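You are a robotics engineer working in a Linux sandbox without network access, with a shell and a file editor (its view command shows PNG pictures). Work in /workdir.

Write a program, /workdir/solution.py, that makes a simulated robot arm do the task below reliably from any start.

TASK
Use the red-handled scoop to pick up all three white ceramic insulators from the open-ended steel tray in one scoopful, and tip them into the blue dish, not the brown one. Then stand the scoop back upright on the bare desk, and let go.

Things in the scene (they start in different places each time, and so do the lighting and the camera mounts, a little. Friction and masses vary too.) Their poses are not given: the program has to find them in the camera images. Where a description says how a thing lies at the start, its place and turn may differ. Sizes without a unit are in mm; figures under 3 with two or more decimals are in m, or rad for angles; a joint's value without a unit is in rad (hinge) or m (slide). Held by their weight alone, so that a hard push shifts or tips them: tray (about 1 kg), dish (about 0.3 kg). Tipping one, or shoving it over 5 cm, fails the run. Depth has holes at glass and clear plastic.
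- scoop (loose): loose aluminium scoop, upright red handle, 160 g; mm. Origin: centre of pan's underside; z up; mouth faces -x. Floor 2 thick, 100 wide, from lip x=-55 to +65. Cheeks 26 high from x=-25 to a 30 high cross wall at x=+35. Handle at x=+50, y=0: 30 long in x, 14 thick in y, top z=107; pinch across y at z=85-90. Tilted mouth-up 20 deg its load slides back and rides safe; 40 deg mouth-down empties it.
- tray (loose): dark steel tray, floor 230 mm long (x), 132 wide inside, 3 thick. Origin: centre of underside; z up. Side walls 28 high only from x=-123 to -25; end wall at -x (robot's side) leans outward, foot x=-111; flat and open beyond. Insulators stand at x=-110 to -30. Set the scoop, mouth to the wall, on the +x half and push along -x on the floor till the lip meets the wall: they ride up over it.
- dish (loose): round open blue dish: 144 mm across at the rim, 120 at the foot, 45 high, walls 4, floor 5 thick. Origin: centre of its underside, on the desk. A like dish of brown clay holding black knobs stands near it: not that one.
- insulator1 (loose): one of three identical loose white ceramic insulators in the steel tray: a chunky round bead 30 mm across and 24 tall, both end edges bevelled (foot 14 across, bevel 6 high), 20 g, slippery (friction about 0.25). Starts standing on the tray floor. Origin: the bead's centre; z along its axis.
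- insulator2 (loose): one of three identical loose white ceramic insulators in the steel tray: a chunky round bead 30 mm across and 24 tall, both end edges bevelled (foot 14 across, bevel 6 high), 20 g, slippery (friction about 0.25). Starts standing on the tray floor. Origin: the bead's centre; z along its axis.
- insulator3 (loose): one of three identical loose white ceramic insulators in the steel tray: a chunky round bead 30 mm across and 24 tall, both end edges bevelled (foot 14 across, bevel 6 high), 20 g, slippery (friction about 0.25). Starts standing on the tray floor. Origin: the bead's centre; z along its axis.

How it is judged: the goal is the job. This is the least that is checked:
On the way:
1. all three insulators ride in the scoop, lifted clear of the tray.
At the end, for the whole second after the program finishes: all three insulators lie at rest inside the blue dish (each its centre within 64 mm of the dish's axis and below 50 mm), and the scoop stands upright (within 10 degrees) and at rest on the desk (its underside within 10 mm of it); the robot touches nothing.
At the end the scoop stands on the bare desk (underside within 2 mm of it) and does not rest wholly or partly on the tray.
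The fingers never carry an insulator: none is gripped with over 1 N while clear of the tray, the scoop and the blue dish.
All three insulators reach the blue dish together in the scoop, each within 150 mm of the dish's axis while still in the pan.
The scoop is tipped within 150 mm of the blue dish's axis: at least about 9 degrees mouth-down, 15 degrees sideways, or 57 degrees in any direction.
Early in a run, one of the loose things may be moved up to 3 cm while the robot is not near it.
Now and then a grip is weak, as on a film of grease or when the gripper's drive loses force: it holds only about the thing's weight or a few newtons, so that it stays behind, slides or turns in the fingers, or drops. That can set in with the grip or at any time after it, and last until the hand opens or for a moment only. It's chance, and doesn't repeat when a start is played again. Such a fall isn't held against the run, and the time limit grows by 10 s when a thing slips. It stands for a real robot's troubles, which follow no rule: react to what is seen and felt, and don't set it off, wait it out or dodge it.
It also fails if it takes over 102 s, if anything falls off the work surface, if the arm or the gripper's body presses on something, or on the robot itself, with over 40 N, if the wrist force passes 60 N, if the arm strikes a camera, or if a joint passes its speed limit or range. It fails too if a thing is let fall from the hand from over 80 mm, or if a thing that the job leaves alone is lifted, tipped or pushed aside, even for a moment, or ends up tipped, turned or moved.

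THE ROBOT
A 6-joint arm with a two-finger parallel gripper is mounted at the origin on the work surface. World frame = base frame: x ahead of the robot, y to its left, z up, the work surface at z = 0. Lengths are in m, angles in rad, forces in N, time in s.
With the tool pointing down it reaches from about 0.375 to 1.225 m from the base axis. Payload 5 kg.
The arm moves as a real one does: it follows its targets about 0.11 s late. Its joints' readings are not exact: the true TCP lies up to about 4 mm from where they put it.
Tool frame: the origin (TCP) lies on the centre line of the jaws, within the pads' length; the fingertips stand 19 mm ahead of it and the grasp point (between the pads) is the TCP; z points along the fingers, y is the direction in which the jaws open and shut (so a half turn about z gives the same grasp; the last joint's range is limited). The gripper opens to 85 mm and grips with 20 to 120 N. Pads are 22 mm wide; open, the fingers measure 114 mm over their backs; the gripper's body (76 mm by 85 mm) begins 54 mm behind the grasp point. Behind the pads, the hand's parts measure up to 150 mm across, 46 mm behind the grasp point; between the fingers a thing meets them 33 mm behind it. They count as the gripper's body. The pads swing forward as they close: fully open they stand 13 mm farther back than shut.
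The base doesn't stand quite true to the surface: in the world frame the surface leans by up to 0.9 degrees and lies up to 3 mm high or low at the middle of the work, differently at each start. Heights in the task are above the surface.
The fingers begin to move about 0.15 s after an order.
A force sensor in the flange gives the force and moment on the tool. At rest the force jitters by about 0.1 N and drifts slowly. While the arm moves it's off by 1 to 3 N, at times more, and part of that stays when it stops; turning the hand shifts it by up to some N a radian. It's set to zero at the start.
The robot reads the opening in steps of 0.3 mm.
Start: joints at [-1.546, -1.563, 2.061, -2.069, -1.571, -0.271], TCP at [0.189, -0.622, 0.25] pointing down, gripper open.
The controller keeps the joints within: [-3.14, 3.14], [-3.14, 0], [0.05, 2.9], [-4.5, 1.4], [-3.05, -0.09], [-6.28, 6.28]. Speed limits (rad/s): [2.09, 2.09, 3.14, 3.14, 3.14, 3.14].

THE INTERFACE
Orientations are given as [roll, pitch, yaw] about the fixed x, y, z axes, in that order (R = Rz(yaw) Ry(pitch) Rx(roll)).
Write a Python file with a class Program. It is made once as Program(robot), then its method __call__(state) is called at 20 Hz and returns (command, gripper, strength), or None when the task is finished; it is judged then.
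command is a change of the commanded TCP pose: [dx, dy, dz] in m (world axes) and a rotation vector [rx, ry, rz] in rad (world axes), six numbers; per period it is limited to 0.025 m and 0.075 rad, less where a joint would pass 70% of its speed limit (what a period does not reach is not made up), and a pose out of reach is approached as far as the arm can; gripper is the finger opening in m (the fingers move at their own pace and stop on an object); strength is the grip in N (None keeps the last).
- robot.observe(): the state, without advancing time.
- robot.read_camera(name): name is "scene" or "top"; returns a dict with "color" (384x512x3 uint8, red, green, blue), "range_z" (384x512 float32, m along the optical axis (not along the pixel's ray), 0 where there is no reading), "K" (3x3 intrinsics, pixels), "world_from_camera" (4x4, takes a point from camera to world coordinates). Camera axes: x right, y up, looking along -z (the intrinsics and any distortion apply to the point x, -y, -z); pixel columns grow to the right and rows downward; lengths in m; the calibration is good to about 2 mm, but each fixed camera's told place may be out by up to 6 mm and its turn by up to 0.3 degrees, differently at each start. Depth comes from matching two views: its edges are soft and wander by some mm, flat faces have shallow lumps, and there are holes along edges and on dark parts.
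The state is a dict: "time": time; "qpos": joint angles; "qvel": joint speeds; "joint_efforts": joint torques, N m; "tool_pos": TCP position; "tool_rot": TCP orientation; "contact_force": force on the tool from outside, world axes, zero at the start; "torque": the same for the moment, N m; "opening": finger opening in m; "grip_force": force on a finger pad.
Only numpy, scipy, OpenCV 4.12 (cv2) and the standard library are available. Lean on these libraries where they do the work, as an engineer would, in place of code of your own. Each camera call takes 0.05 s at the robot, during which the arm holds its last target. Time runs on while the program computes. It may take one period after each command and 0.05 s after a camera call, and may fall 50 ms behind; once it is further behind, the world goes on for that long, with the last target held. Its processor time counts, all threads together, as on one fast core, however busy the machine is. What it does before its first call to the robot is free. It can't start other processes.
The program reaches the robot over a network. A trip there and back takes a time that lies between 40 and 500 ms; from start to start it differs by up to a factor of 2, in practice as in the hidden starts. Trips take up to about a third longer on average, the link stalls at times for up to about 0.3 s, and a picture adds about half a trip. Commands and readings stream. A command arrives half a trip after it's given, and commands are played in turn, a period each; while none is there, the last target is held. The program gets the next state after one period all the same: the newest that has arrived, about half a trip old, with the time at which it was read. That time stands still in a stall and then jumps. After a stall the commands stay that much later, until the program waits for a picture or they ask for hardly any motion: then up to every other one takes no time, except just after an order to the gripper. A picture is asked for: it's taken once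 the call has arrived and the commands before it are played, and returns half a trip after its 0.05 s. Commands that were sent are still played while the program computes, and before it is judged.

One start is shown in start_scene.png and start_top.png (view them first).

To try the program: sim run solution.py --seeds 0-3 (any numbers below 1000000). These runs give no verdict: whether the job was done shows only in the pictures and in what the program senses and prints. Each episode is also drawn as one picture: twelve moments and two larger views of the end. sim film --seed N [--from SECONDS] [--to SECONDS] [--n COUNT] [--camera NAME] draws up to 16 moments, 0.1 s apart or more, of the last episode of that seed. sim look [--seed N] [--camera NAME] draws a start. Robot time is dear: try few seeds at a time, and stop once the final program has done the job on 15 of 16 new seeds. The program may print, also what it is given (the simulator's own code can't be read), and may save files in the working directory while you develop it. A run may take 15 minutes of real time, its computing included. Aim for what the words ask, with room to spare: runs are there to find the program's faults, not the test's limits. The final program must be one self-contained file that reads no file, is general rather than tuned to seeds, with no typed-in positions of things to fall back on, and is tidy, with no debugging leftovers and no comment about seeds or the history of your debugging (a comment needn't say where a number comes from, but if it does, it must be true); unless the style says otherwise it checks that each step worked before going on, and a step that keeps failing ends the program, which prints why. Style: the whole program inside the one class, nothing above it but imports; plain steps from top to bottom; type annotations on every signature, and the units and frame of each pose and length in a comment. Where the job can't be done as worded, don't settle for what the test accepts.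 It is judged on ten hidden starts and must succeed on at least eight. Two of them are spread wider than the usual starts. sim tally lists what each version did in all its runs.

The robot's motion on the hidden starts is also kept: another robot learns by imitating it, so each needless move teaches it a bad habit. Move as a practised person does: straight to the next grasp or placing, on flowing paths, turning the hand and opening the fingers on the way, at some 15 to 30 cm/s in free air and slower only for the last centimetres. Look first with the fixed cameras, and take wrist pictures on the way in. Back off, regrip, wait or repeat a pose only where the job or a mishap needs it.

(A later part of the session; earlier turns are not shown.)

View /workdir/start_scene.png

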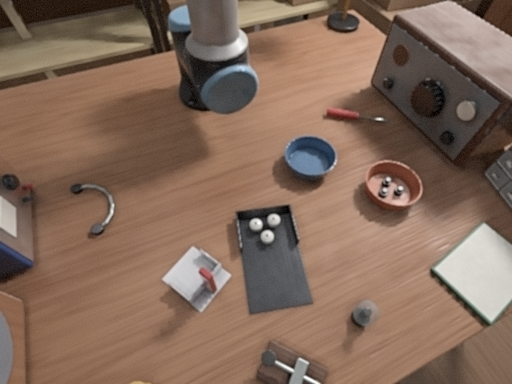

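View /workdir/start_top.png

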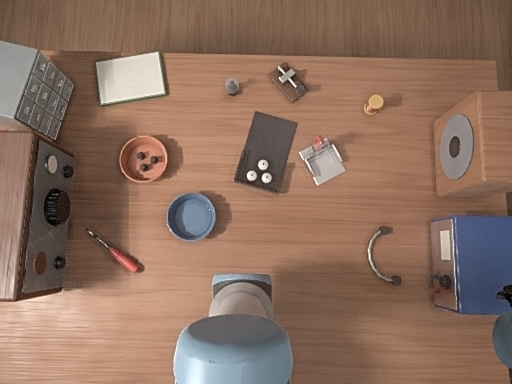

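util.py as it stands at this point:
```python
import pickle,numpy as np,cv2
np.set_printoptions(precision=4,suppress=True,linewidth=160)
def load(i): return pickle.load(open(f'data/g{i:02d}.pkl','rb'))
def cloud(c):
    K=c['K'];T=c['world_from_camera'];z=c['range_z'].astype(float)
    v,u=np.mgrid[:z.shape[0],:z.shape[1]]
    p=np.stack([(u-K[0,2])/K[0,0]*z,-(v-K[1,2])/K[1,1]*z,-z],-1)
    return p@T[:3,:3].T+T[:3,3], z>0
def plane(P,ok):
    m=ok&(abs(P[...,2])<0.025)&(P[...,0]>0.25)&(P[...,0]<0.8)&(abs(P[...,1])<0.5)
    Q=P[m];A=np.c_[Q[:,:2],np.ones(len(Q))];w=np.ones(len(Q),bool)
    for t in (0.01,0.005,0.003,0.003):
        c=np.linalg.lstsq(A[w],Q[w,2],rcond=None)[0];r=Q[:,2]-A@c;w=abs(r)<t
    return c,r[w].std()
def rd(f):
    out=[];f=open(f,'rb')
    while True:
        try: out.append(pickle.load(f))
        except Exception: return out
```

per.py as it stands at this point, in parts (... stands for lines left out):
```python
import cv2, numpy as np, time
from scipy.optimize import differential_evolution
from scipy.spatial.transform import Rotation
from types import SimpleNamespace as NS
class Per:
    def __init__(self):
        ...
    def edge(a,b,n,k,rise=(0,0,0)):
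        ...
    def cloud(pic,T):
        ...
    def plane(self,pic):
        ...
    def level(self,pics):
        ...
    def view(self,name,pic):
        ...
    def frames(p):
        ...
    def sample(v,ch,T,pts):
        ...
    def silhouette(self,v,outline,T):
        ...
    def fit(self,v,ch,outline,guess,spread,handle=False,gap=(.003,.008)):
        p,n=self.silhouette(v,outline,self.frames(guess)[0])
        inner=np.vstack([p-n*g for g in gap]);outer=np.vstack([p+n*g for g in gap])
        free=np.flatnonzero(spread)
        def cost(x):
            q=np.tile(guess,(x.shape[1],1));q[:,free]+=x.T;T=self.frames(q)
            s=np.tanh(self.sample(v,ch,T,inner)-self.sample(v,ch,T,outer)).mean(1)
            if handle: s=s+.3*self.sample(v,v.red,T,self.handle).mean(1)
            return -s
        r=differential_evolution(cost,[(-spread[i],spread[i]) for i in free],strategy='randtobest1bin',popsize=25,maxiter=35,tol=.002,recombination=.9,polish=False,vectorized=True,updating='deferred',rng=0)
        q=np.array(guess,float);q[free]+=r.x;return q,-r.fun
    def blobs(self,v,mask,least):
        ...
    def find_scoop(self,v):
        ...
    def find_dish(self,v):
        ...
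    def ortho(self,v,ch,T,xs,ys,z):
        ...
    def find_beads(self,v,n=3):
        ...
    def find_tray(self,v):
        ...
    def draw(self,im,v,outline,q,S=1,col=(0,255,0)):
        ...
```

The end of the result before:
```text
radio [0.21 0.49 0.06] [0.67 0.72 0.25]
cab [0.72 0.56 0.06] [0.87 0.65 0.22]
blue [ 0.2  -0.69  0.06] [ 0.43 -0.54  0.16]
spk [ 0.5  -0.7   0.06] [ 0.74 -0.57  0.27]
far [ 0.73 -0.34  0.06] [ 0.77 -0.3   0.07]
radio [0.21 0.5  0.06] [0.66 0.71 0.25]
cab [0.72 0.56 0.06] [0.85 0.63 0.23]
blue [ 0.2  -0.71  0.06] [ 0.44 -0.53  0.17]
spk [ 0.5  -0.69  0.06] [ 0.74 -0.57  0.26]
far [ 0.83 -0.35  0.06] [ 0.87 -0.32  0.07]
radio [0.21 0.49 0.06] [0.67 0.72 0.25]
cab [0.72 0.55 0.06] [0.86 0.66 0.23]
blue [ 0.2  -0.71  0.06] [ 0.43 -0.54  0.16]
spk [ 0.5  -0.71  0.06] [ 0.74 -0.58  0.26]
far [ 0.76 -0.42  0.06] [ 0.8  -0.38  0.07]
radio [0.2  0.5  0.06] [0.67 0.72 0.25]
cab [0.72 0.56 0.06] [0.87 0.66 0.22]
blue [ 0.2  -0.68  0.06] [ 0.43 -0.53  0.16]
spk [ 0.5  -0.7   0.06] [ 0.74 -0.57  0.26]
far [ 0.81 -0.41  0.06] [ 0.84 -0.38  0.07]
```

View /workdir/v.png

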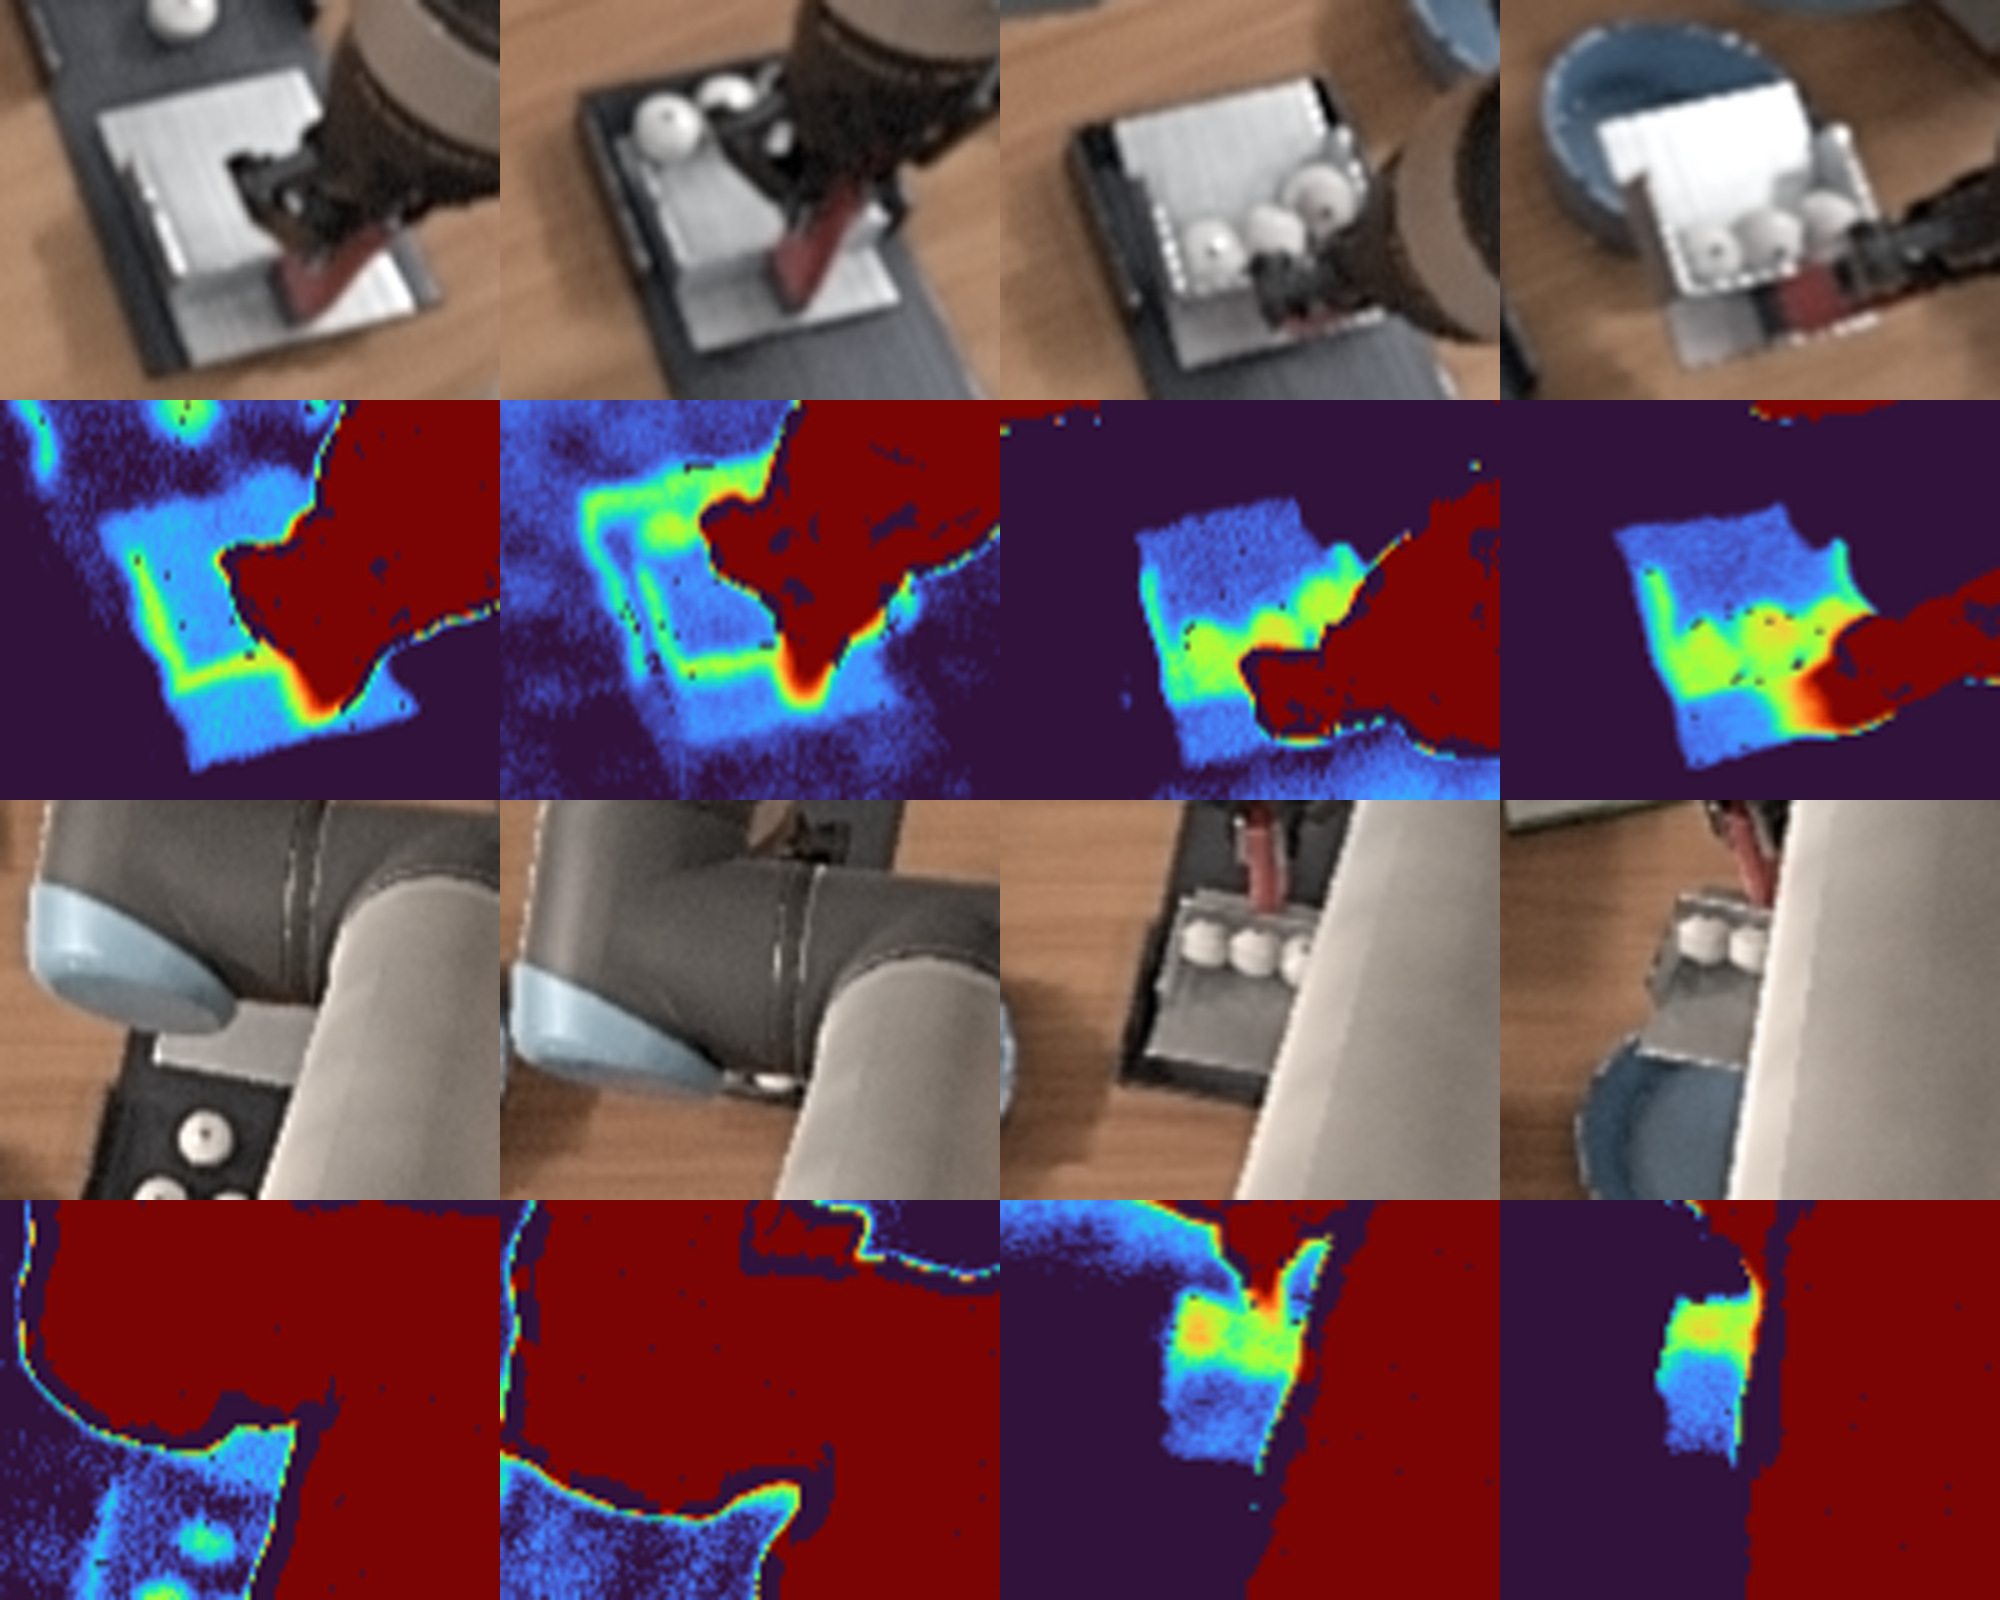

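```bash
cd /workdir; cat > t2.py <<'E'
from util import *
from per import *
P=Per();acc={}
for i in range(16):
    d=load(i);P.level({n:d[n] for n in('top','scene')});vt=P.view('top',d['top']);t=P.find_tray(vt)[0]
    for n in('top','scene'):
        v=P.view(n,d[n]);q=P.fit(v,v.dark,P.tray_outline,t,[.02,.02,0,.1,0])[0];T=P.frames(q);p,nn=P.silhouette(v,P.tray_outline,T[0]);g=np.arange(-.008,.0081,.0005)
        c=np.array([(P.sample(v,v.dark,T,p+nn*(x-.003))-P.sample(v,v.dark,T,p+nn*(x+.003)))[0] for x in g])
        acc.setdefault(n,[]).append([g[c[:,a:b].mean(1).argmax()]*1000 for a,b in((0,12),(12,24),(24,34),(34,40),(40,50),(50,56))])
for n in acc: print(n,'far,end,R,Rw,L,Lw',np.mean(acc[n],0),np.std(acc[n],0))
E
python3 t2.py
cat > solution.py <<'E'
from collections import deque
from collections.abc import Callable, Generator, Iterator, Sequence
from types import SimpleNamespace
from typing import Any

import cv2
import numpy as np
from scipy.ndimage import convolve1d, distance_transform_edt
from scipy.optimize import differential_evolution, linear_sum_assignment
from scipy.spatial import KDTree
from scipy.spatial.distance import cdist
from scipy.spatial.transform import Rotation


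class Program:
    """Scoop three insulators out of the tray, tip them into the blue dish, stand the scoop down.

    Lengths are in m, angles in rad, forces in N and times in s, unless a comment says otherwise.
    A pose is a 4x4 matrix, in the desk frame unless a comment says otherwise. The desk frame is
    the world frame levelled so that the desk is z = 0. The frames of scoop, tray and dish are the
    task's. A positive pitch of the scoop is mouth-up.
    """

    class Mishap(Exception):
        """A step did not work and is to be tried again."""

    PERIOD = 0.05        # s between commands
    TRIES = 5            # attempts at the job
    OPEN = 0.055         # m between the fingers when they go round the handle
    STRENGTH = 30.0      # N; light enough that the scoop gives way if it is knocked
    FAST = 0.28          # m/s in free air
    CRUISE = 0.065       # m, the pan's height above the desk in transit: clears the dishes
    GAP = 0.004          # m short of a surface, from where it is felt for
    TRAY_FLOOR = 0.003   # m above the desk
    TRAY_WALL = -0.111   # m, x of the end wall's foot in the tray frame
    DIG = -0.035         # rad, pitch that keeps the lip on the tray floor
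    CARRY = 0.35         # rad, pitch at which the load rides safe
    POUR = -0.73         # rad, pitch that empties the pan

    def __init__(self, robot: Any) -> None:
        self.robot = robot
        self.steps = self.run()
        self.state: dict[str, Any] = {}
        self.opening = self.OPEN                      # m, the order to the fingers
        self.holding = self.loaded = self.poured = False
        self.weak_ticks = 0                           # periods for which the grip has been weak
        self.cameras: dict[str, np.ndarray] = {}      # each camera's pose

        # Poses in the scoop frame: the pinch point, the TCP as it should hold the scoop and as
        # it does; and the scoop's pose in a frame at the middle of its lip.
        self.pinch = self.pose(x=0.05, z=0.087)
        self.proper_grip = self.pinch @ self.pose(roll=np.pi)
        self.grip = self.proper_grip
        self.from_lip = self.pose(x=0.055)

        # Outlines, each in its thing's frame; the arguments of edge() are in mm.
        edge = self.edge
        self.scoop_outline = np.vstack(
            [edge((-55, -44, 1), (-55, 44, 1), (-1, 0), 10), edge((65, -44, 1), (65, 44, 1), (1, 0), 10)]
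            + [edge((-51, 50 * s, 1), (-33, 50 * s, 1), (0, s), 3) for s in (-1, 1)]
            + [edge((-18, 50 * s, 0), (28, 50 * s, 0), (0, s), 5, rise=(0, 0, 26)) for s in (-1, 1)]
            + [edge((45, 50 * s, 1), (61, 50 * s, 1), (0, s), 3) for s in (-1, 1)])
        self.tray_outline = np.vstack(
            [edge((115, -62, 2), (115, 62, 2), (1, 0), 12),
             edge((-115, -60, 0), (-115, 60, 0), (-1, 0), 12, rise=(-9, 0, 28))]
            + [edge((-5, 70 * s, 2), (108, 70 * s, 2), (0, s), 10) for s in (-1, 1)]
            + [edge((-108, 70 * s, 0), (-35, 70 * s, 0), (0, s), 6, rise=(0, 0, 28)) for s in (-1, 1)])
        turn = np.linspace(0, 2 * np.pi, 36, endpoint=False)
        outward = np.c_[np.cos(turn), np.sin(turn), 0 * turn]
        self.dish_outline = np.stack([0.060 * outward, 0.072 * outward + (0, 0, 0.045), outward], axis=1)

        # Points (m, scoop frame) inside the handle and on the open parts of the pan's floor.
        self.handle_points = self.lattice((0.039, 0.061), (-0.003, 0.003), (0.03, 0.045, 0.06, 0.08, 0.10))
        self.pan_points = np.vstack([
            self.lattice((-0.049, -0.035, -0.02, -0.005), np.linspace(-0.036, 0.036, 5), (0.002,)),
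            self.lattice((0.052, 0.060), (-0.043, -0.028, 0.028, 0.043), (0.002,))])

        # The desk map's cells (m, desk frame), over the arm's reach ahead of it.
        self.cell = 0.0025
        self.xs, self.ys = np.arange(0.15, 1.0, self.cell), np.arange(-0.7, 0.7, self.cell)

    def __call__(self, state: dict[str, Any]) -> tuple[np.ndarray, float, float] | None:
        self.state = state
        command = next(self.steps, None)
        return None if command is None else (command, self.opening, self.STRENGTH)

    # ---------------------------------------------------------------- the job

    def run(self) -> Iterator[np.ndarray]:
        """The whole job, as a stream of commands."""
        if not self.survey():
            return
        for attempt in range(self.TRIES):
            try:
                if attempt:
                    yield from self.recover()
                yield from self.pick_up()
                while not self.poured:
                    if not self.loaded:
                        yield from self.scoop_up()
                    yield from self.tilt_up()
                    yield from self.tip_in()
                yield from self.stand_down()
                return
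            except self.Mishap as mishap:
                print(f"{self.state['time']:.1f} s: {mishap}")
        print(f"Giving up after {self.TRIES} attempts.")

    def survey(self) -> bool:
        """Find the desk and the things with both cameras; False if one of them is not there."""
        for _ in range(self.TRIES):
            pictures = {name: self.robot.read_camera(name) for name in ("top", "scene")}
            self.level(pictures)
            top, scene = (self.view(name, picture) for name, picture in pictures.items())
            found = {"scoop": self.find_scoop(top), "tray": self.find_tray(top), "blue dish": self.find_dish(top)}
            missing = [name for name, pose in found.items() if pose is None]
            if not missing:
                break
        else:
            print(f"Giving up: cannot find the {' or the '.join(missing)}.")
            return False

        # The cameras disagree by some mm: move each half way to the other.
        scoop, tray, dish = found.values()
        again = (self.fit_scoop(scene, scoop, (0.02, 0.02, 0, 0.05, 0, 0))[0],
                 self.fit_outline(scene, scene.dark, self.tray_outline, tray, (0.02, 0.02, 0, 0.05, 0, 0))[0],
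                 self.fit_outline(scene, scene.blue, self.dish_outline, dish, (0.02, 0.02, 0, 0, 0, 0))[0])
        half = np.median([b[:2, 3] - a[:2, 3] for a, b in zip(found.values(), again)], axis=0) / 2
        self.cameras["top"] = self.pose(*half) @ self.cameras["top"]
        self.cameras["scene"] = self.pose(*-half) @ self.cameras["scene"]
        self.scoop, self.tray, self.dish = (self.pose(*-half) @ pose for pose in again)
        self.dish = self.pose(*half) @ dish
        top = self.view("top", pictures["top"])
        self.beads = self.beads_in_tray(top)          # m, x and y in the tray frame
        self.map_desk(top)
        self.target = self.tcp()                      # the commanded pose of the TCP
        return True

    def pick_up(self) -> Iterator[np.ndarray]:
        """Reach for the scoop, look again in case it has moved, and pinch its handle."""
        self.grip = self.proper_grip
        if self.distance(self.target, self.scoop @ self.grip) > 0.05:
            near = self.scoop @ self.pose(x=-0.045, z=0.075)
            yield from self.move([self.pose(z=0.04) @ self.scoop @ self.pose(x=-0.09, z=0.09), near], self.FAST)
            view = self.look("scene")
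            self.scoop, score = self.fit_scoop(view, self.scoop, (0.04, 0.04, 0, 0.35, 0, 0))
            if score < 0.3:
                raise self.Mishap("the scoop is not where it was")
            self.track(view)
            yield from self.move([self.scoop @ self.pose(z=0.035), self.scoop], 0.18)
        else:
            yield from self.move([self.scoop], 0.1)
        self.opening = 0.0
        pinched = yield from self.wait(lambda: self.state["grip_force"] > 0.7 * self.STRENGTH
                                       and self.state["opening"] < 0.017, 1.6)
        if not pinched or self.state["opening"] < 0.010:
            raise self.Mishap("the fingers have no firm hold of the handle")
        self.holding, self.weak_ticks = True, 0

    def scoop_up(self) -> Iterator[np.ndarray]:
        """Set the lip on the tray floor behind the insulators and push it to the end wall."""
        lip = self.coordinates(np.linalg.inv(self.tray) @ self.held() @ np.linalg.inv(self.from_lip))
        if self.over_tray() and lip[0] < self.lane()[0]:
            start = lip[0]
        else:
            hover = self.lip_at(self.tray, *self.lane(), self.CRUISE - 0.01, self.DIG)
            yield from self.move([self.raised(self.held(), self.CRUISE + 0.01), hover], self.FAST)
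            view = self.check_grip()
            self.track(view)
            start = self.lane()[0]
        side = self.lane()[1]
        yield from self.move([self.lip_at(self.tray, start, side, self.TRAY_FLOOR + self.GAP, self.DIG)], 0.15)
        if not (yield from self.feel(np.array([0.0, 0.0, -1.0]), self.GAP + 0.008, 0.0025)):
            raise self.Mishap("the lip did not meet the tray floor")

        height = (self.held() @ np.linalg.inv(self.from_lip))[2, 3]
        short = min(start, self.TRAY_WALL + self.GAP)
        yield from self.move([self.lip_at(self.tray, short, side, height, self.DIG)], 0.09)
        yield from self.feel(-self.tray[:3, 0], self.GAP + 0.006, 0.004)

    def tilt_up(self) -> Iterator[np.ndarray]:
        """Raise the lip so that the load slides back, and see that the scoop followed the hand."""
        x, y, z, yaw, _, _ = self.coordinates(self.held() @ np.linalg.inv(self.from_lip))
        yield from self.move([self.lip_at(self.pose(x, y, yaw=yaw), 0.003, 0, z + 0.06, self.CARRY)], 0.14)
        self.check_grip()
        self.loaded = True

    def tip_in(self) -> Iterator[np.ndarray]:
        """Carry the load to the blue dish, see that none was left behind, and pour."""
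        heading = self.pose(yaw=self.pouring_heading())
        above = self.lip_at(self.dish @ heading, 0.04, 0, self.CRUISE + 0.045, self.CARRY)
        yield from self.move([self.raised(self.held(), above[2, 3]), above], 0.25)
        view = self.check_grip(regrip=False)
        self.track(view)
        if len(self.beads_in_tray(view)):
            print("An insulator was left in the tray: scooping again.")
            self.loaded = False
            return
        dish = self.dish @ heading
        yield from self.move([self.lip_at(dish, 0.026, 0, 0.066, 0.0),
                              self.lip_at(dish, 0.018, 0, 0.050, self.POUR)], 0.24)
        self.poured = True

    def stand_down(self) -> Iterator[np.ndarray]:
        """Stand the scoop on the nearest bare patch of desk, let go, and look at the result."""
        place = self.clear_place()
        yield from self.move([self.raised(self.held(), self.held()[2, 3] + 0.04) @ self.pose(pitch=0.15),
                              self.raised(place, self.CRUISE)], self.FAST)
        self.check_grip(regrip=False)
        yield from self.put_down(place)
        yield from self.move([place @ self.pose(z=0.075)], 0.22)
        view = self.look("scene")
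        self.scoop, score = self.fit_scoop(view, place, (0.03, 0.03, 0.01, 0.2, 0.2, 0.2))
        if score < 0.3 or self.scoop[2, 2] < np.cos(0.15):
            raise self.Mishap("the scoop does not stand upright where it was put")
        count = self.count_in_dish(view)
        if count < 3:
            count = max(count, self.count_in_dish(self.look("top")))
        print("Done." if count == 3 else f"The scoop is down, but I see only {count} insulators in the dish.")

    def put_down(self, place: np.ndarray) -> Iterator[np.ndarray]:
        """Lower the scoop onto the pose `place` until it is felt to stand, and open the fingers."""
        yield from self.move([self.raised(place, place[2, 3] + self.GAP)], 0.15)
        yield from self.feel(np.array([0.0, 0.0, -1.0]), self.GAP + 0.008, 0.002)
        yield from self.let_go()

    def let_go(self) -> Iterator[np.ndarray]:
        """Open the fingers and wait until they are clear of the handle."""
        self.holding, self.opening = False, self.OPEN
        if not (yield from self.wait(lambda: self.state["opening"] > 0.02, 2.0)):
            raise self.Mishap("the fingers do not open")

    def recover(self) -> Iterator[np.ndarray]:
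        """Get the scoop out of the hand, gently if it is still there, and find where it stands."""
        yield from self.let_go()

    # ---------------------------------------------------------------- choosing where to go

    def lane(self) -> tuple[float, float]:
        """Where the lip starts its push (m, x and y in the tray frame): behind the insulators."""
        if not len(self.beads):
            return 0.0, 0.0
        x, y = self.beads.T
        middle = (y.mean() + (y.min() + y.max()) / 2) / 2
        return max(x.max() + 0.032, -0.015), float(np.clip(middle, -0.011, 0.011))

    def over_tray(self) -> bool:
        """Whether the held scoop is low over the tray floor and in line with its walls."""
        x, y, z, yaw, _, _ = self.coordinates(np.linalg.inv(self.tray) @ self.held())
        return -0.065 < x < 0.09 and abs(y) < 0.016 and z < 0.02 and abs(yaw) < 0.1

    def pouring_heading(self) -> float:
        """The scoop's yaw at the dish: the least turn that keeps the hand off tall things and the base."""
        now = self.coordinates(self.held())[3]
        hand = self.lattice((0.05,), (0.0,), np.linspace(0.0, 0.36, 7))     # m, scoop frame, up to the wrist

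        def cost(yaw: float) -> float:
            dish = self.dish @ self.pose(yaw=yaw)
            poses = (self.lip_at(dish, 0.04, 0, 0.11, self.CARRY), self.lip_at(dish, 0.018, 0, 0.05, self.POUR))
            points = np.vstack([self.apply(pose, hand) for pose in poses])
            room = self.tall_things.query(points, distance_upper_bound=0.11)[0].min()
            reach = np.hypot(points[:, 0], points[:, 1]).min()
            return abs(yaw - now) + 30 * max(0.0, 0.11 - room) + 30 * max(0.0, 0.38 - reach)

        return min(now + np.linspace(-1.4, 1.4, 29), key=cost)

    def clear_place(self) -> np.ndarray:
        """The nearest pose, within easy reach, at which the scoop stands on bare desk with room about it."""
        x, y, _, yaw, _, _ = self.coordinates(self.held())
        spots = self.lattice(self.xs[::4], self.ys[::4], (0.0,))
        beyond_tray = np.abs(self.apply(np.linalg.inv(self.tray), spots)[:, :2]) - (0.125, 0.07)
        room = np.min([self.room.ravel(), np.linalg.norm(np.maximum(beyond_tray, 0), axis=1),
                       np.linalg.norm(spots - self.dish[:3, 3], axis=1) - 0.072], axis=0)
        reach = np.linalg.norm(spots + 0.05 * np.array([np.cos(yaw), np.sin(yaw), 0]), axis=1)
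        cost = (np.linalg.norm(spots[:, :2] - (x, y), axis=1)
                + 50 * np.maximum(0.115 - room, 0) + 50 * np.maximum(np.abs(reach - 0.6) - 0.17, 0))
        return self.pose(*spots[cost.argmin()], yaw=yaw)

    # ---------------------------------------------------------------- moving

    def move(self, poses: Sequence[np.ndarray], speed: float) -> Iterator[np.ndarray]:
        """Take the scoop (or the hand, as if it held it) through `poses` at `speed` m/s, rounding the corners."""
        poses = [self.held(), *poses]
        path = np.array([self.coordinates(pose) for pose in poses])
        path[:, 3:] = np.unwrap(path[:, 3:], axis=0)
        hand = np.array([(pose @ self.grip)[:3, 3] for pose in poses])
        lengths = np.maximum(np.linalg.norm(np.diff(hand, axis=0), axis=1),
                             0.25 * np.linalg.norm(np.diff(path[:, 3:], axis=0), axis=1))
        times = np.r_[0, np.cumsum(lengths / speed + 1e-6)]
        half = 5 if lengths.sum() > 0.1 else 4 if lengths.sum() > 0.01 else 1
        ticks = np.arange(1 - half, times[-1] / self.PERIOD + half + 1) * self.PERIOD
        straight = np.column_stack([np.interp(ticks, times, column) for column in path.T])
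        window = np.hanning(2 * half + 3)[1:-1]
        for point in convolve1d(straight, window / window.sum(), axis=0, mode="nearest"):
            yield self.command(self.pose(*point) @ self.grip)

    def feel(self, direction: np.ndarray, reach: float, lead: float) -> Generator[np.ndarray, None, bool]:
        """Creep up to `reach` m along a unit vector (desk frame) until something resists; True if it did.

        The target stays within `lead` m of the last reading, which bounds the force however late that is.
        """
        start, sent = self.target, 0.0
        recent: deque[float] = deque(maxlen=12)
        for _ in range(round(5.0 / self.PERIOD)):
            done = float((self.tcp() - start)[:3, 3] @ direction)
            resistance = float(-self.state["contact_force"] @ direction)
            recent.append(resistance)
            if resistance - np.median(recent) > 3.0:
                yield self.command(self.pose(*(min(done, sent) * direction)) @ start)
                return True
            if done > reach - 0.001:
                break
            sent = max(sent, min(sent + lead / 5, max(done, 0.0) + lead, reach))
            yield self.command(self.pose(*(sent * direction)) @ start)
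        return False

    def wait(self, ready: Callable[[], bool], limit: float) -> Generator[np.ndarray, None, bool]:
        """Hold still until `ready`, for at most `limit` s; True if it came about."""
        for _ in range(round(limit / self.PERIOD)):
            yield self.command(self.target)
            if ready():
                return True
        return False

    def command(self, target: np.ndarray) -> np.ndarray:
        """The change (world axes) that makes `target` the TCP's pose, provided the grip still holds."""
        if self.holding:
            if self.state["opening"] < 0.007:
                self.holding = False
                raise self.Mishap("the scoop has left the fingers")
            self.weak_ticks = self.weak_ticks + 1 if self.state["grip_force"] < 0.4 * self.STRENGTH else 0
            if self.weak_ticks == 5 and not self.loaded:
                raise self.Mishap("the grip has gone weak")
        old, new = self.world_from_desk @ self.target, self.world_from_desk @ target
        self.target = target
        return np.r_[new[:3, 3] - old[:3, 3], Rotation.from_matrix(new[:3, :3] @ old[:3, :3].T).as_rotvec()]

    def tcp(self) -> np.ndarray:
        """The TCP's pose as last read."""
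        return np.linalg.inv(self.world_from_desk) @ self.pose(*self.state["tool_pos"], *self.state["tool_rot"][::-1])

    def held(self) -> np.ndarray:
        """The scoop's pose once the hand is on its target."""
        return self.target @ np.linalg.inv(self.grip)

    # ---------------------------------------------------------------- finding the things

    def check_grip(self, regrip: bool = True) -> SimpleNamespace:
        """Measure how the scoop sits in the hand and return the view; a slip is a mishap if `regrip`."""
        expected = self.held()
        sight = self.cameras["scene"][:3, 3] - expected[:3, 3]
        hidden = sight @ expected[:3, 2] > np.cos(0.35) * np.linalg.norm(sight)
        for name in ("top", "scene") if hidden else ("scene", "top"):
            view = self.look(name)
            expected = self.tcp() @ np.linalg.inv(self.grip)
            seen, score = self.fit_scoop(view, expected @ self.pose(z=-0.014), (0.02, 0.012, 0.022, 0, 0.75, 0))
            if score > 0.4:
                break
        else:
            raise self.Mishap("cannot see the scoop in the hand")
        slip = self.coordinates(np.linalg.inv(expected) @ seen)
        if abs(slip[2]) + 0.06 * abs(slip[4]) < 0.005:
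            seen = self.fit_scoop(view, expected, (0.012, 0.012, 0, 0, 0, 0))[0]
        self.grip = np.linalg.inv(seen) @ self.tcp()
        if regrip and (abs(slip[2]) > 0.008 or abs(slip[4]) > 0.1):
            raise self.Mishap("the scoop has slipped in the fingers")
        return view

    def track(self, view: SimpleNamespace) -> None:
        """Follow the tray, the dish and the insulators if the view shows that they have moved."""
        self.tray = self.refit(view, view.dark, self.tray_outline, self.tray, 0.036, 0.3)
        self.dish = self.refit(view, view.blue, self.dish_outline, self.dish, 0.056, 0.0)
        seen = self.beads_in_tray(view)
        if len(seen) >= len(self.beads):
            self.beads = seen
        else:
            new, old = linear_sum_assignment(cdist(seen, self.beads))
            self.beads[old] = seen[new]

    def refit(self, view: SimpleNamespace, channel: np.ndarray, outline: np.ndarray, pose: np.ndarray,
              height: float, turn: float) -> np.ndarray:
        """A thing's new pose if that fits clearly better than `pose`. What is above `height` m hides it."""
        channel = self.without(channel, view.points[..., 2] > height)
        moved, score = self.fit_outline(view, channel, outline, pose, (0.04, 0.04, 0, turn, 0, 0))
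        return moved if score > self.contrast(view, channel, outline, pose)(pose[None])[0] + 0.05 else pose

    def find_scoop(self, view: SimpleNamespace) -> np.ndarray | None:
        """The upright scoop's pose, from a raised red patch with bare metal round its foot."""
        x, y, z = view.points.transpose(2, 0, 1)
        fits = []
        for patch in self.patches(view, (view.red > 0.6) & (z > 0.055) & (z < 0.125), 6):
            handle = np.median(patch, axis=0)
            pan = view.points[(np.hypot(x - handle[0], y - handle[1]) < 0.115) & (z < 0.04) & (view.pale > 0.5)]
            if len(pan) > 100:
                back = handle - pan.mean(axis=0)
                guess = self.pose(*handle[:2], yaw=np.arctan2(back[1], back[0])) @ self.pose(x=-0.05)
                fits.append(self.fit_scoop(view, guess, (0.02, 0.02, 0, 0.7, 0, 0)))
        return self.best(fits, 0.5)

    def find_tray(self, view: SimpleNamespace) -> np.ndarray | None:
        """The tray's pose, from the insulators and the dark floor that stretches away from them."""
        beads = self.find_beads(view, 0.015, np.ones((len(self.xs), len(self.ys)), bool))
        if not len(beads):
            return None
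        guesses = np.array([self.pose(*np.median(beads, axis=0), yaw=yaw) @ self.pose(x=0.08)
                            for yaw in np.linspace(-np.pi, np.pi, 72)])
        floor = self.lattice(np.linspace(0, 0.1, 6), np.linspace(-0.06, 0.06, 7), (self.TRAY_FLOOR,))
        steel = self.sample(view, view.dark + np.minimum(view.blue, 0), guesses, floor)[0].mean(axis=1)
        return self.best([self.fit_outline(view, view.dark, self.tray_outline, guesses[steel.argmax()],
                                           (0.04, 0.035, 0, 0.35, 0, 0))], 0.2)

    def find_dish(self, view: SimpleNamespace) -> np.ndarray | None:
        """The blue dish's pose, from the bluest low patches."""
        blue = np.where(view.points[..., 2] < 0.055, view.blue, 0)
        return self.best([self.fit_outline(view, view.blue, self.dish_outline, self.pose(*patch.mean(axis=0)[:2]),
                                           (0.04, 0.04, 0, 0, 0, 0))
                          for patch in self.patches(view, blue > 0.5 * cv2.blur(blue, (21, 21)).max(), 300)], 0.2)

    def beads_in_tray(self, view: SimpleNamespace) -> np.ndarray:
        """The insulators seen on the tray floor (m, x and y in the tray frame)."""
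        cells = np.abs(self.cells_in(self.tray))
        beads = self.find_beads(view, 0.015, (cells[..., 0] < 0.112) & (cells[..., 1] < 0.06))
        return self.apply(np.linalg.inv(self.tray), np.c_[beads, np.zeros(len(beads))])[:, :2]

    def count_in_dish(self, view: SimpleNamespace) -> int:
        """How many insulators are seen in the blue dish."""
        return len(self.find_beads(view, 0.022, np.linalg.norm(self.cells_in(self.dish), axis=2) < 0.056))

    def find_beads(self, view: SimpleNamespace, height: float, region: np.ndarray) -> np.ndarray:
        """Up to three round white spots (m, x and y in the desk frame) centred `height` m up, within a map mask."""
        white, z = self.rectify(view, view.white, height), self.rectify(view, view.points[..., 2].copy(), height)
        radius = np.hypot(*np.mgrid[-9:10, -9:10]) * self.cell
        ring = ((radius > 0.017) & (radius < 0.022)).astype(np.float32)
        core = cv2.erode(cv2.blur(white, (3, 3)), (radius[6:13, 6:13] < 0.008).astype(np.uint8))
        spot = core - cv2.filter2D(white, -1, ring / ring.sum())
        spot = cv2.GaussianBlur(np.where(region & ~(np.abs(z - height - 0.007) > 0.014), spot, 0), (0, 0), 1)
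        beads = []
        while len(beads) < 3 and spot.max() > 30:
            row, column = np.unravel_index(spot.argmax(), spot.shape)
            beads.append((self.xs[row], self.ys[column]))
            cv2.circle(spot, (int(column), int(row)), 9, 0, -1)
        return np.reshape(beads, (-1, 2))

    def map_desk(self, view: SimpleNamespace) -> None:
        """Note how far (m) each spot is from anything but bare desk, and where the tall things are."""
        z = view.points[..., 2]
        bare = ((view.pale < 0.25) | (view.blue < -0.3)) & ~(np.abs(z) > 0.009)
        clutter = cv2.morphologyEx((~bare).astype(np.uint8), cv2.MORPH_OPEN, np.ones((2, 2), np.uint8))
        free = self.rectify(view, 1 - clutter.astype(np.float32), 0.0) > 0.5
        free |= (np.abs(self.cells_in(self.scoop) - (0.005, 0)) < (0.07, 0.06)).all(axis=2)
        self.room = distance_transform_edt(free[::4, ::4], sampling=4 * self.cell)
        points = view.points[::3, ::3].reshape(-1, 3)
        self.tall_things = KDTree(points[(points[:, 2] > 0.07) & (points[:, 2] < 0.4)
                                         & (np.hypot(points[:, 0], points[:, 1]) > 0.3)])

    # ---------------------------------------------------------------- fitting shapes to pictures

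    def fit_scoop(self, view: SimpleNamespace, guess: np.ndarray, spread: Sequence[float]) -> tuple[np.ndarray, float]:
        """The scoop's pose near `guess`, and its score, from its outline, its pan's depth and its red handle."""
        above_pan = (view.points - guess[:3, 3].astype(np.float32)) @ guess[:3, 2].astype(np.float32)
        outline = self.contrast(view, self.without(view.metal, above_pan > 0.055), self.scoop_outline, guess)

        def score(poses: np.ndarray) -> np.ndarray:
            error = np.subtract(*self.sample(view, view.range, poses, self.pan_points))
            pan = np.nan_to_num(1 / (1 + (error / 0.006) ** 2)).mean(axis=1)
            handle = self.sample(view, view.red, poses, self.handle_points)[0].mean(axis=1)
            return outline(poses) + 0.35 * pan + 0.25 * handle

        return self.search(score, guess, spread, self.pinch)

    def fit_outline(self, view: SimpleNamespace, channel: np.ndarray, outline: np.ndarray, guess: np.ndarray,
                    spread: Sequence[float]) -> tuple[np.ndarray, float]:
        """The pose near `guess`, and its score, at which `channel` falls off most across the outline."""
        return self.search(self.contrast(view, channel, outline, guess), guess, spread, np.eye(4))

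    def contrast(self, view: SimpleNamespace, channel: np.ndarray, outline: np.ndarray,
                 guess: np.ndarray) -> Callable[[np.ndarray], np.ndarray]:
        """A score for poses near `guess`: how much higher `channel` is just inside the outline than outside."""
        eye = self.apply(np.linalg.inv(guess), view.eye)
        foot, top, outward = outline.transpose(1, 0, 2)
        foot_out, top_out = (((p - eye) / (eye[2] - p[:, 2:]) * outward).sum(axis=1) for p in (foot, top))
        rim = np.where((top_out > foot_out)[:, None], top, foot)
        pairs = np.vstack([rim + gap * outward for gap in (-0.003, -0.008, 0.003, 0.008)])

        def score(poses: np.ndarray) -> np.ndarray:
            inside, outside = np.hsplit(self.sample(view, channel, poses, pairs)[0], 2)
            return np.nan_to_num(np.tanh(inside - outside)).mean(axis=1)

        return score

    def search(self, score: Callable[[np.ndarray], np.ndarray], guess: np.ndarray, spread: Sequence[float],
               pivot: np.ndarray) -> tuple[np.ndarray, float]:
        """The best pose and its score, within `spread` (x, y, z, yaw, pitch, roll about `pivot`, own frame)."""
        free = np.flatnonzero(spread)
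        before, after = guess @ pivot, np.linalg.inv(pivot)

        def poses(values: np.ndarray) -> np.ndarray:
            offsets = np.zeros((values.shape[1], 6))
            offsets[:, free] = values.T
            moves = np.tile(np.eye(4), (len(offsets), 1, 1))
            moves[:, :3, 3], moves[:, :3, :3] = offsets[:, :3], Rotation.from_euler("ZYX", offsets[:, 3:]).as_matrix()
            return before @ moves @ after

        result = differential_evolution(
            lambda values: -score(poses(values)), [(-spread[i], spread[i]) for i in free], x0=np.zeros(len(free)),
            strategy="randtobest1bin", popsize=10 * len(free), maxiter=12 * len(free), tol=0.003, recombination=0.9,
            polish=False, vectorized=True, updating="deferred", rng=0)
        return poses(result.x[:, None])[0], -float(result.fun)

    @staticmethod
    def best(fits: Sequence[tuple[np.ndarray, float]], least: float) -> np.ndarray | None:
        """The pose with the highest score, if that is above `least`."""
        return max([(None, least), *fits], key=lambda fit: fit[1])[0]

    @staticmethod
    def edge(start: Sequence[float], end: Sequence[float], outward: Sequence[float], count: int,
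             rise: Sequence[float] = (0, 0, 0)) -> np.ndarray:
        """Samples (foot, top, outward normal; m) of a straight side given in mm, whose top is `rise` off its foot."""
        foot = np.linspace(start, end, count)
        return np.stack([foot / 1000, (foot + rise) / 1000, np.tile([*outward, 0], (count, 1))], axis=1)

    # ---------------------------------------------------------------- pictures

    def level(self, pictures: dict[str, dict[str, np.ndarray]]) -> None:
        """Fit the desk in each picture, and from that set the desk frame and the cameras' poses."""
        normals, middles = {}, {}                     # world frame, as each camera's told pose has it
        for name, picture in pictures.items():
            points = self.cloud(picture, picture["world_from_camera"])[::3, ::3].reshape(-1, 3).astype(float)
            points = points[(np.abs(points[:, 2]) < 0.03) & (points[:, 0] > 0.15)
                            & (np.linalg.norm(points, axis=1) < 0.9)]
            terms, on_desk = np.c_[points[:, :2], np.ones(len(points))], np.ones(len(points), bool)
            for tolerance in (0.01, 0.005, 0.004, 0.004):
                plane = np.linalg.lstsq(terms[on_desk], points[on_desk, 2])[0]
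                on_desk = np.abs(terms @ plane - points[:, 2]) < tolerance
            normals[name] = np.r_[-plane[:2], 1] / np.linalg.norm(np.r_[plane[:2], 1])
            middles[name] = points[on_desk].mean(axis=0)
        lean, middle = np.eye(4), self.pose(*np.mean(list(middles.values()), axis=0)[:2])
        lean[:3, :3] = Rotation.align_vectors(sum(normals.values()), (0, 0, 1))[0].as_matrix()
        self.world_from_desk = middle @ lean @ np.linalg.inv(middle)
        for name, picture in pictures.items():
            told = picture["world_from_camera"]
            camera = np.linalg.inv(self.world_from_desk) @ told
            camera[:3, :3] = Rotation.align_vectors((0, 0, 1), normals[name])[0].as_matrix() @ told[:3, :3]
            camera[2, 3] = (told[:3, 3] - middles[name]) @ normals[name]
            self.cameras[name] = camera

    def look(self, name: str) -> SimpleNamespace:
        """Take a picture, and read the robot's state that goes with it."""
        picture = self.robot.read_camera(name)
        self.state = self.robot.observe()
        return self.view(name, picture)

    def view(self, name: str, picture: dict[str, np.ndarray]) -> SimpleNamespace:
        """A picture's geometry (m, desk frame; NaN without depth) and the colour channels that set things apart."""
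        camera = self.cameras[name]
        r, g, b = cv2.split(cv2.GaussianBlur(picture["color"].astype(np.float32), (0, 0), 0.7))
        wood = np.median(b[::4, ::4] / (r[::4, ::4] + 1))
        pale, white = (b - wood * r) / 70, np.minimum(r, b)
        return SimpleNamespace(
            eye=camera[:3, 3], projection=picture["K"] @ np.diag([1, -1, -1]) @ np.linalg.inv(camera)[:3],
            points=self.cloud(picture, camera), range=np.where(picture["range_z"] > 0, picture["range_z"], np.nan),
            pale=pale, white=white, metal=(pale + white / 70) / 2, dark=(0.6 * b - r) / 70, blue=(b - r) / 100,
            red=np.clip(((r - 2 * g + b) / (r + 10) - 0.08) / 0.15, 0, 1))

    @staticmethod
    def cloud(picture: dict[str, np.ndarray], camera: np.ndarray) -> np.ndarray:
        """Each pixel's point (m), in the frame that the camera's pose is given in; NaN without depth."""
        k, depth = picture["K"].astype(np.float32), picture["range_z"]
        rows, columns = np.indices(depth.shape, dtype=np.float32)
        local = cv2.merge([(columns - k[0, 2]) / k[0, 0] * depth, (k[1, 2] - rows) / k[1, 1] * depth, -depth])
        points = cv2.transform(local, camera[:3])
        points[depth <= 0] = np.nan
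        return points

    @staticmethod
    def sample(view: SimpleNamespace, channel: np.ndarray, poses: np.ndarray,
               points: np.ndarray) -> tuple[np.ndarray, np.ndarray]:
        """For each pose, `channel` where the points (m, in that pose's frame) appear, and their depth (m)."""
        pixels = ((view.projection @ poses) @ np.c_[points, np.ones(len(points))].T).astype(np.float32)
        depth = pixels[:, 2]
        return cv2.remap(channel, pixels[:, 0] / depth, pixels[:, 1] / depth, cv2.INTER_LINEAR,
                         borderMode=cv2.BORDER_REPLICATE), depth

    def rectify(self, view: SimpleNamespace, channel: np.ndarray, height: float) -> np.ndarray:
        """`channel` on the desk map's cells, taken in the plane `height` m above the desk."""
        cells = np.array([[0, self.cell, self.xs[0]], [self.cell, 0, self.ys[0]], [0, 0, height], [0, 0, 1]])
        return cv2.warpPerspective(channel, view.projection @ cells, (len(self.ys), len(self.xs)),
                                   flags=cv2.INTER_LINEAR | cv2.WARP_INVERSE_MAP)

    def cells_in(self, pose: np.ndarray) -> np.ndarray:
        """The desk map's cells as x and y (m) in the frame of `pose`."""
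        return cv2.transform(cv2.merge(np.meshgrid(self.xs, self.ys, indexing="ij")),
                             np.linalg.inv(pose)[:2, (0, 1, 3)])

    @staticmethod
    def patches(view: SimpleNamespace, mask: np.ndarray, least: int) -> list[np.ndarray]:
        """The points (m, desk frame) of each connected part of `mask` that has `least` pixels or more."""
        count, labels, stats, _ = cv2.connectedComponentsWithStats(mask.astype(np.uint8))
        return [view.points[labels == i] for i in range(1, count) if stats[i, cv2.CC_STAT_AREA] >= least]

    @staticmethod
    def without(channel: np.ndarray, hidden: np.ndarray) -> np.ndarray:
        """`channel` with NaN on and next to the hidden pixels."""
        return np.where(cv2.dilate(hidden.astype(np.uint8), np.ones((5, 5), np.uint8)), np.float32("nan"), channel)

    # ---------------------------------------------------------------- poses

    @staticmethod
    def pose(x: float = 0.0, y: float = 0.0, z: float = 0.0,
             yaw: float = 0.0, pitch: float = 0.0, roll: float = 0.0) -> np.ndarray:
        """The pose with this place (m) and turn (rad)."""
        pose = np.eye(4)
        pose[:3, :3], pose[:3, 3] = Rotation.from_euler("ZYX", (yaw, pitch, roll)).as_matrix(), (x, y, z)
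        return pose

    @staticmethod
    def coordinates(pose: np.ndarray) -> np.ndarray:
        """A pose's x, y, z (m) and yaw, pitch, roll (rad)."""
        return np.r_[pose[:3, 3], Rotation.from_matrix(pose[:3, :3]).as_euler("ZYX")]

    def lip_at(self, frame: np.ndarray, x: float, y: float, z: float, pitch: float) -> np.ndarray:
        """The scoop's pose with the middle of its lip at x, y, z (m) in `frame`, its mouth facing -x."""
        return frame @ self.pose(x, y, z, pitch=pitch) @ self.from_lip

    def raised(self, pose: np.ndarray, height: float) -> np.ndarray:
        """`pose` moved straight up or down to `height` m above the desk."""
        return self.pose(z=height - pose[2, 3]) @ pose

    @staticmethod
    def distance(a: np.ndarray, b: np.ndarray) -> float:
        """How far apart (m) the origins of two poses are."""
        return float(np.linalg.norm(a[:3, 3] - b[:3, 3]))

    @staticmethod
    def apply(pose: np.ndarray, points: np.ndarray) -> np.ndarray:
        """Points (m) taken from the frame of `pose` to the frame it is given in."""
        return points @ pose[:3, :3].T + pose[:3, 3]

    @staticmethod
    def lattice(xs: Sequence[float], ys: Sequence[float], zs: Sequence[float]) -> np.ndarray:
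        """All points with these coordinates, one to a row."""
        return np.stack(np.meshgrid(xs, ys, zs, indexing="ij"), axis=-1).reshape(-1, 3)
E
cat > t3.py <<'E'
from util import *
from solution import Program
import time
class R:
    def __init__(s,d): s.d=d
    def read_camera(s,n): return s.d[n]
    def observe(s): return s.d['state']
ims=[]
for i in range(16):
    d=load(i);P=Program(R(d));P.state=d['state'];t=time.process_time();ok=P.survey();t1=time.process_time()
    a=[P.coordinates(x)[[0,1,3]].round(3) for x in(P.scoop,P.tray,P.dish)]
    P.track(P.look('scene'));t2=time.process_time()
    P.target=P.tray@P.grip;h=P.pouring_heading();P.target=P.dish@P.pose(.06,yaw=h)@P.grip;pl=P.clear_place();t3=time.process_time()
    print(i,ok,f'{t1-t:.2f} {t2-t1:.2f} {t3-t2:.2f}',*a,len(P.beads),np.round(P.lane(),3),round(h,2),pl[:2,3].round(2),[round(1000*np.linalg.norm(P.coordinates(x)[[0,1]]-b[:2]),1) for x,b in zip((P.tray,P.dish),a[1:])])
    im=cv2.cvtColor(np.clip(P.room/.115*200+55*(P.room>.115),0,255).astype('u1'),cv2.COLOR_GRAY2BGR);im[P.room==0]=(90,0,0)
    for T,c in((pl,(0,0,255)),(P.dish,(255,200,0)),(P.scoop,(0,255,0))):cv2.circle(im,(int((T[1,3]+.7)/.01),int((T[0,3]-.15)/.01)),2,c,-1)
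    ims.append(cv2.resize(im[::-1,::-1],None,fx=3,fy=3,interpolation=0))
cv2.imwrite('v.png',np.vstack([np.hstack(ims[i:i+4]) for i in range(0,16,4)]))
E
OMP_NUM_THREADS=1 python3 t3.py
```

```text
top far,end,R,Rw,L,Lw [ 0.3438  1.75    0.8125 -1.6562  0.9688 -0.0937] [1.6175 3.4731 0.6818 4.1258 1.152  0.9877]
scene far,end,R,Rw,L,Lw [ 0.7188  0.7813  1.0313 -0.7812  1.6875 -0.2187] [1.0893 1.8369 0.544  3.0258 1.5898 0.7493]
0 True 0.29 0.08 0.01 [ 0.485 -0.419 -0.557] [0.526 0.138 0.18 ] [0.342 0.359 0.   ] 3 [-0.015  0.007] 0.18 [ 0.48 -0.06] [np.float64(0.5), np.float64(0.3)]
1 True 0.28 0.08 0.01 [ 0.6   -0.309 -0.042] [ 0.668  0.109 -0.184] [0.557 0.302 0.   ] 3 [-0.015  0.008] -0.18 [0.41 0.05] [np.float64(0.1), np.float64(0.3)]
2 True 0.30 0.08 0.01 [ 0.516 -0.392  0.274] [ 0.511 -0.016 -0.32 ] [0.356 0.29  0.   ] 3 [-0.015  0.003] -0.32 [0.52 0.18] [np.float64(0.5), np.float64(0.4)]
3 True 0.26 0.08 0.01 [ 0.44  -0.217 -0.215] [ 0.661 -0.043 -0.16 ] [0.574 0.393 0.   ] 3 [-0.015  0.008] -0.16 [0.67 0.23] [np.float64(0.3), np.float64(0.5)]
4 True 0.29 0.08 0.01 [ 0.413 -0.185  0.608] [0.631 0.038 0.114] [0.372 0.334 0.   ] 3 [-0.015  0.002] 0.11 [0.39 0.14] [np.float64(0.2), np.float64(0.2)]
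5 True 0.33 0.09 0.01 [ 0.452 -0.247 -0.275] [ 0.583 -0.104 -0.243] [0.51  0.364 0.   ] 3 [-0.015  0.001] -0.24 [0.47 0.18] [np.float64(0.4), np.float64(0.3)]
6 True 0.38 0.10 0.01 [ 0.517 -0.185  0.014] [ 0.617 -0.048 -0.175] [0.377 0.315 0.   ] 3 [-0.015  0.008] -0.18 [0.49 0.16] [np.float64(0.2), np.float64(0.2)]
7 True 0.29 0.08 0.01 [ 0.544 -0.245 -0.071] [0.551 0.134 0.297] [0.389 0.369 0.   ] 3 [-0.015  0.008] 0.2 [0.16 0.41] [np.float64(0.3), np.float64(0.2)]
8 True 0.29 0.07 0.01 [ 0.525 -0.374  0.183] [ 0.539 -0.029 -0.097] [0.636 0.31  0.   ] 3 [-0.015  0.004] -0.1 [0.17 0.42] [np.float64(0.4), np.float64(0.4)]
9 True 0.35 0.08 0.01 [ 0.429 -0.41   0.195] [ 0.604 -0.004  0.059] [0.573 0.35  0.   ] 3 [-0.015  0.007] 0.06 [0.69 0.2 ] [np.float64(0.5), np.float64(0.5)]
10 True 0.32 0.09 0.01 [ 0.611 -0.322 -0.245] [ 0.597 -0.135 -0.024] [0.584 0.37  0.   ] 3 [-0.015  0.007] -0.02 [0.69 0.21] [np.float64(0.3), np.float64(0.4)]
11 True 0.30 0.08 0.01 [ 0.552 -0.295 -0.389] [ 0.581 -0.06  -0.545] [0.41  0.154 0.   ] 3 [-0.015  0.003] -0.64 [0.46 0.35] [np.float64(0.3), np.float64(0.5)]
12 True 0.29 0.08 0.01 [ 0.385 -0.178 -0.188] [ 0.652 -0.085 -0.381] [0.551 0.386 0.   ] 3 [-0.015  0.006] -0.38 [0.45 0.22] [np.float64(0.4), np.float64(0.2)]
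13 True 0.28 0.07 0.01 [ 0.615 -0.27  -0.38 ] [0.55  0.074 0.2  ] [0.509 0.256 0.   ] 3 [-0.015  0.007] 0.2 [0.33 0.2 ] [np.float64(0.3), np.float64(0.4)]
14 True 0.25 0.07 0.01 [ 0.564 -0.202  0.704] [0.694 0.093 0.233] [0.498 0.353 0.   ] 3 [-0.015  0.008] 0.23 [0.44 0.17] [np.float64(0.2), np.float64(0.5)]
15 True 0.30 0.09 0.01 [ 0.49  -0.276 -0.132] [ 0.644  0.144 -0.207] [0.616 0.334 0.   ] 3 [-0.015  0.006] -0.21 [0.39 0.11] [np.float64(0.2), np.float64(0.4)]
```

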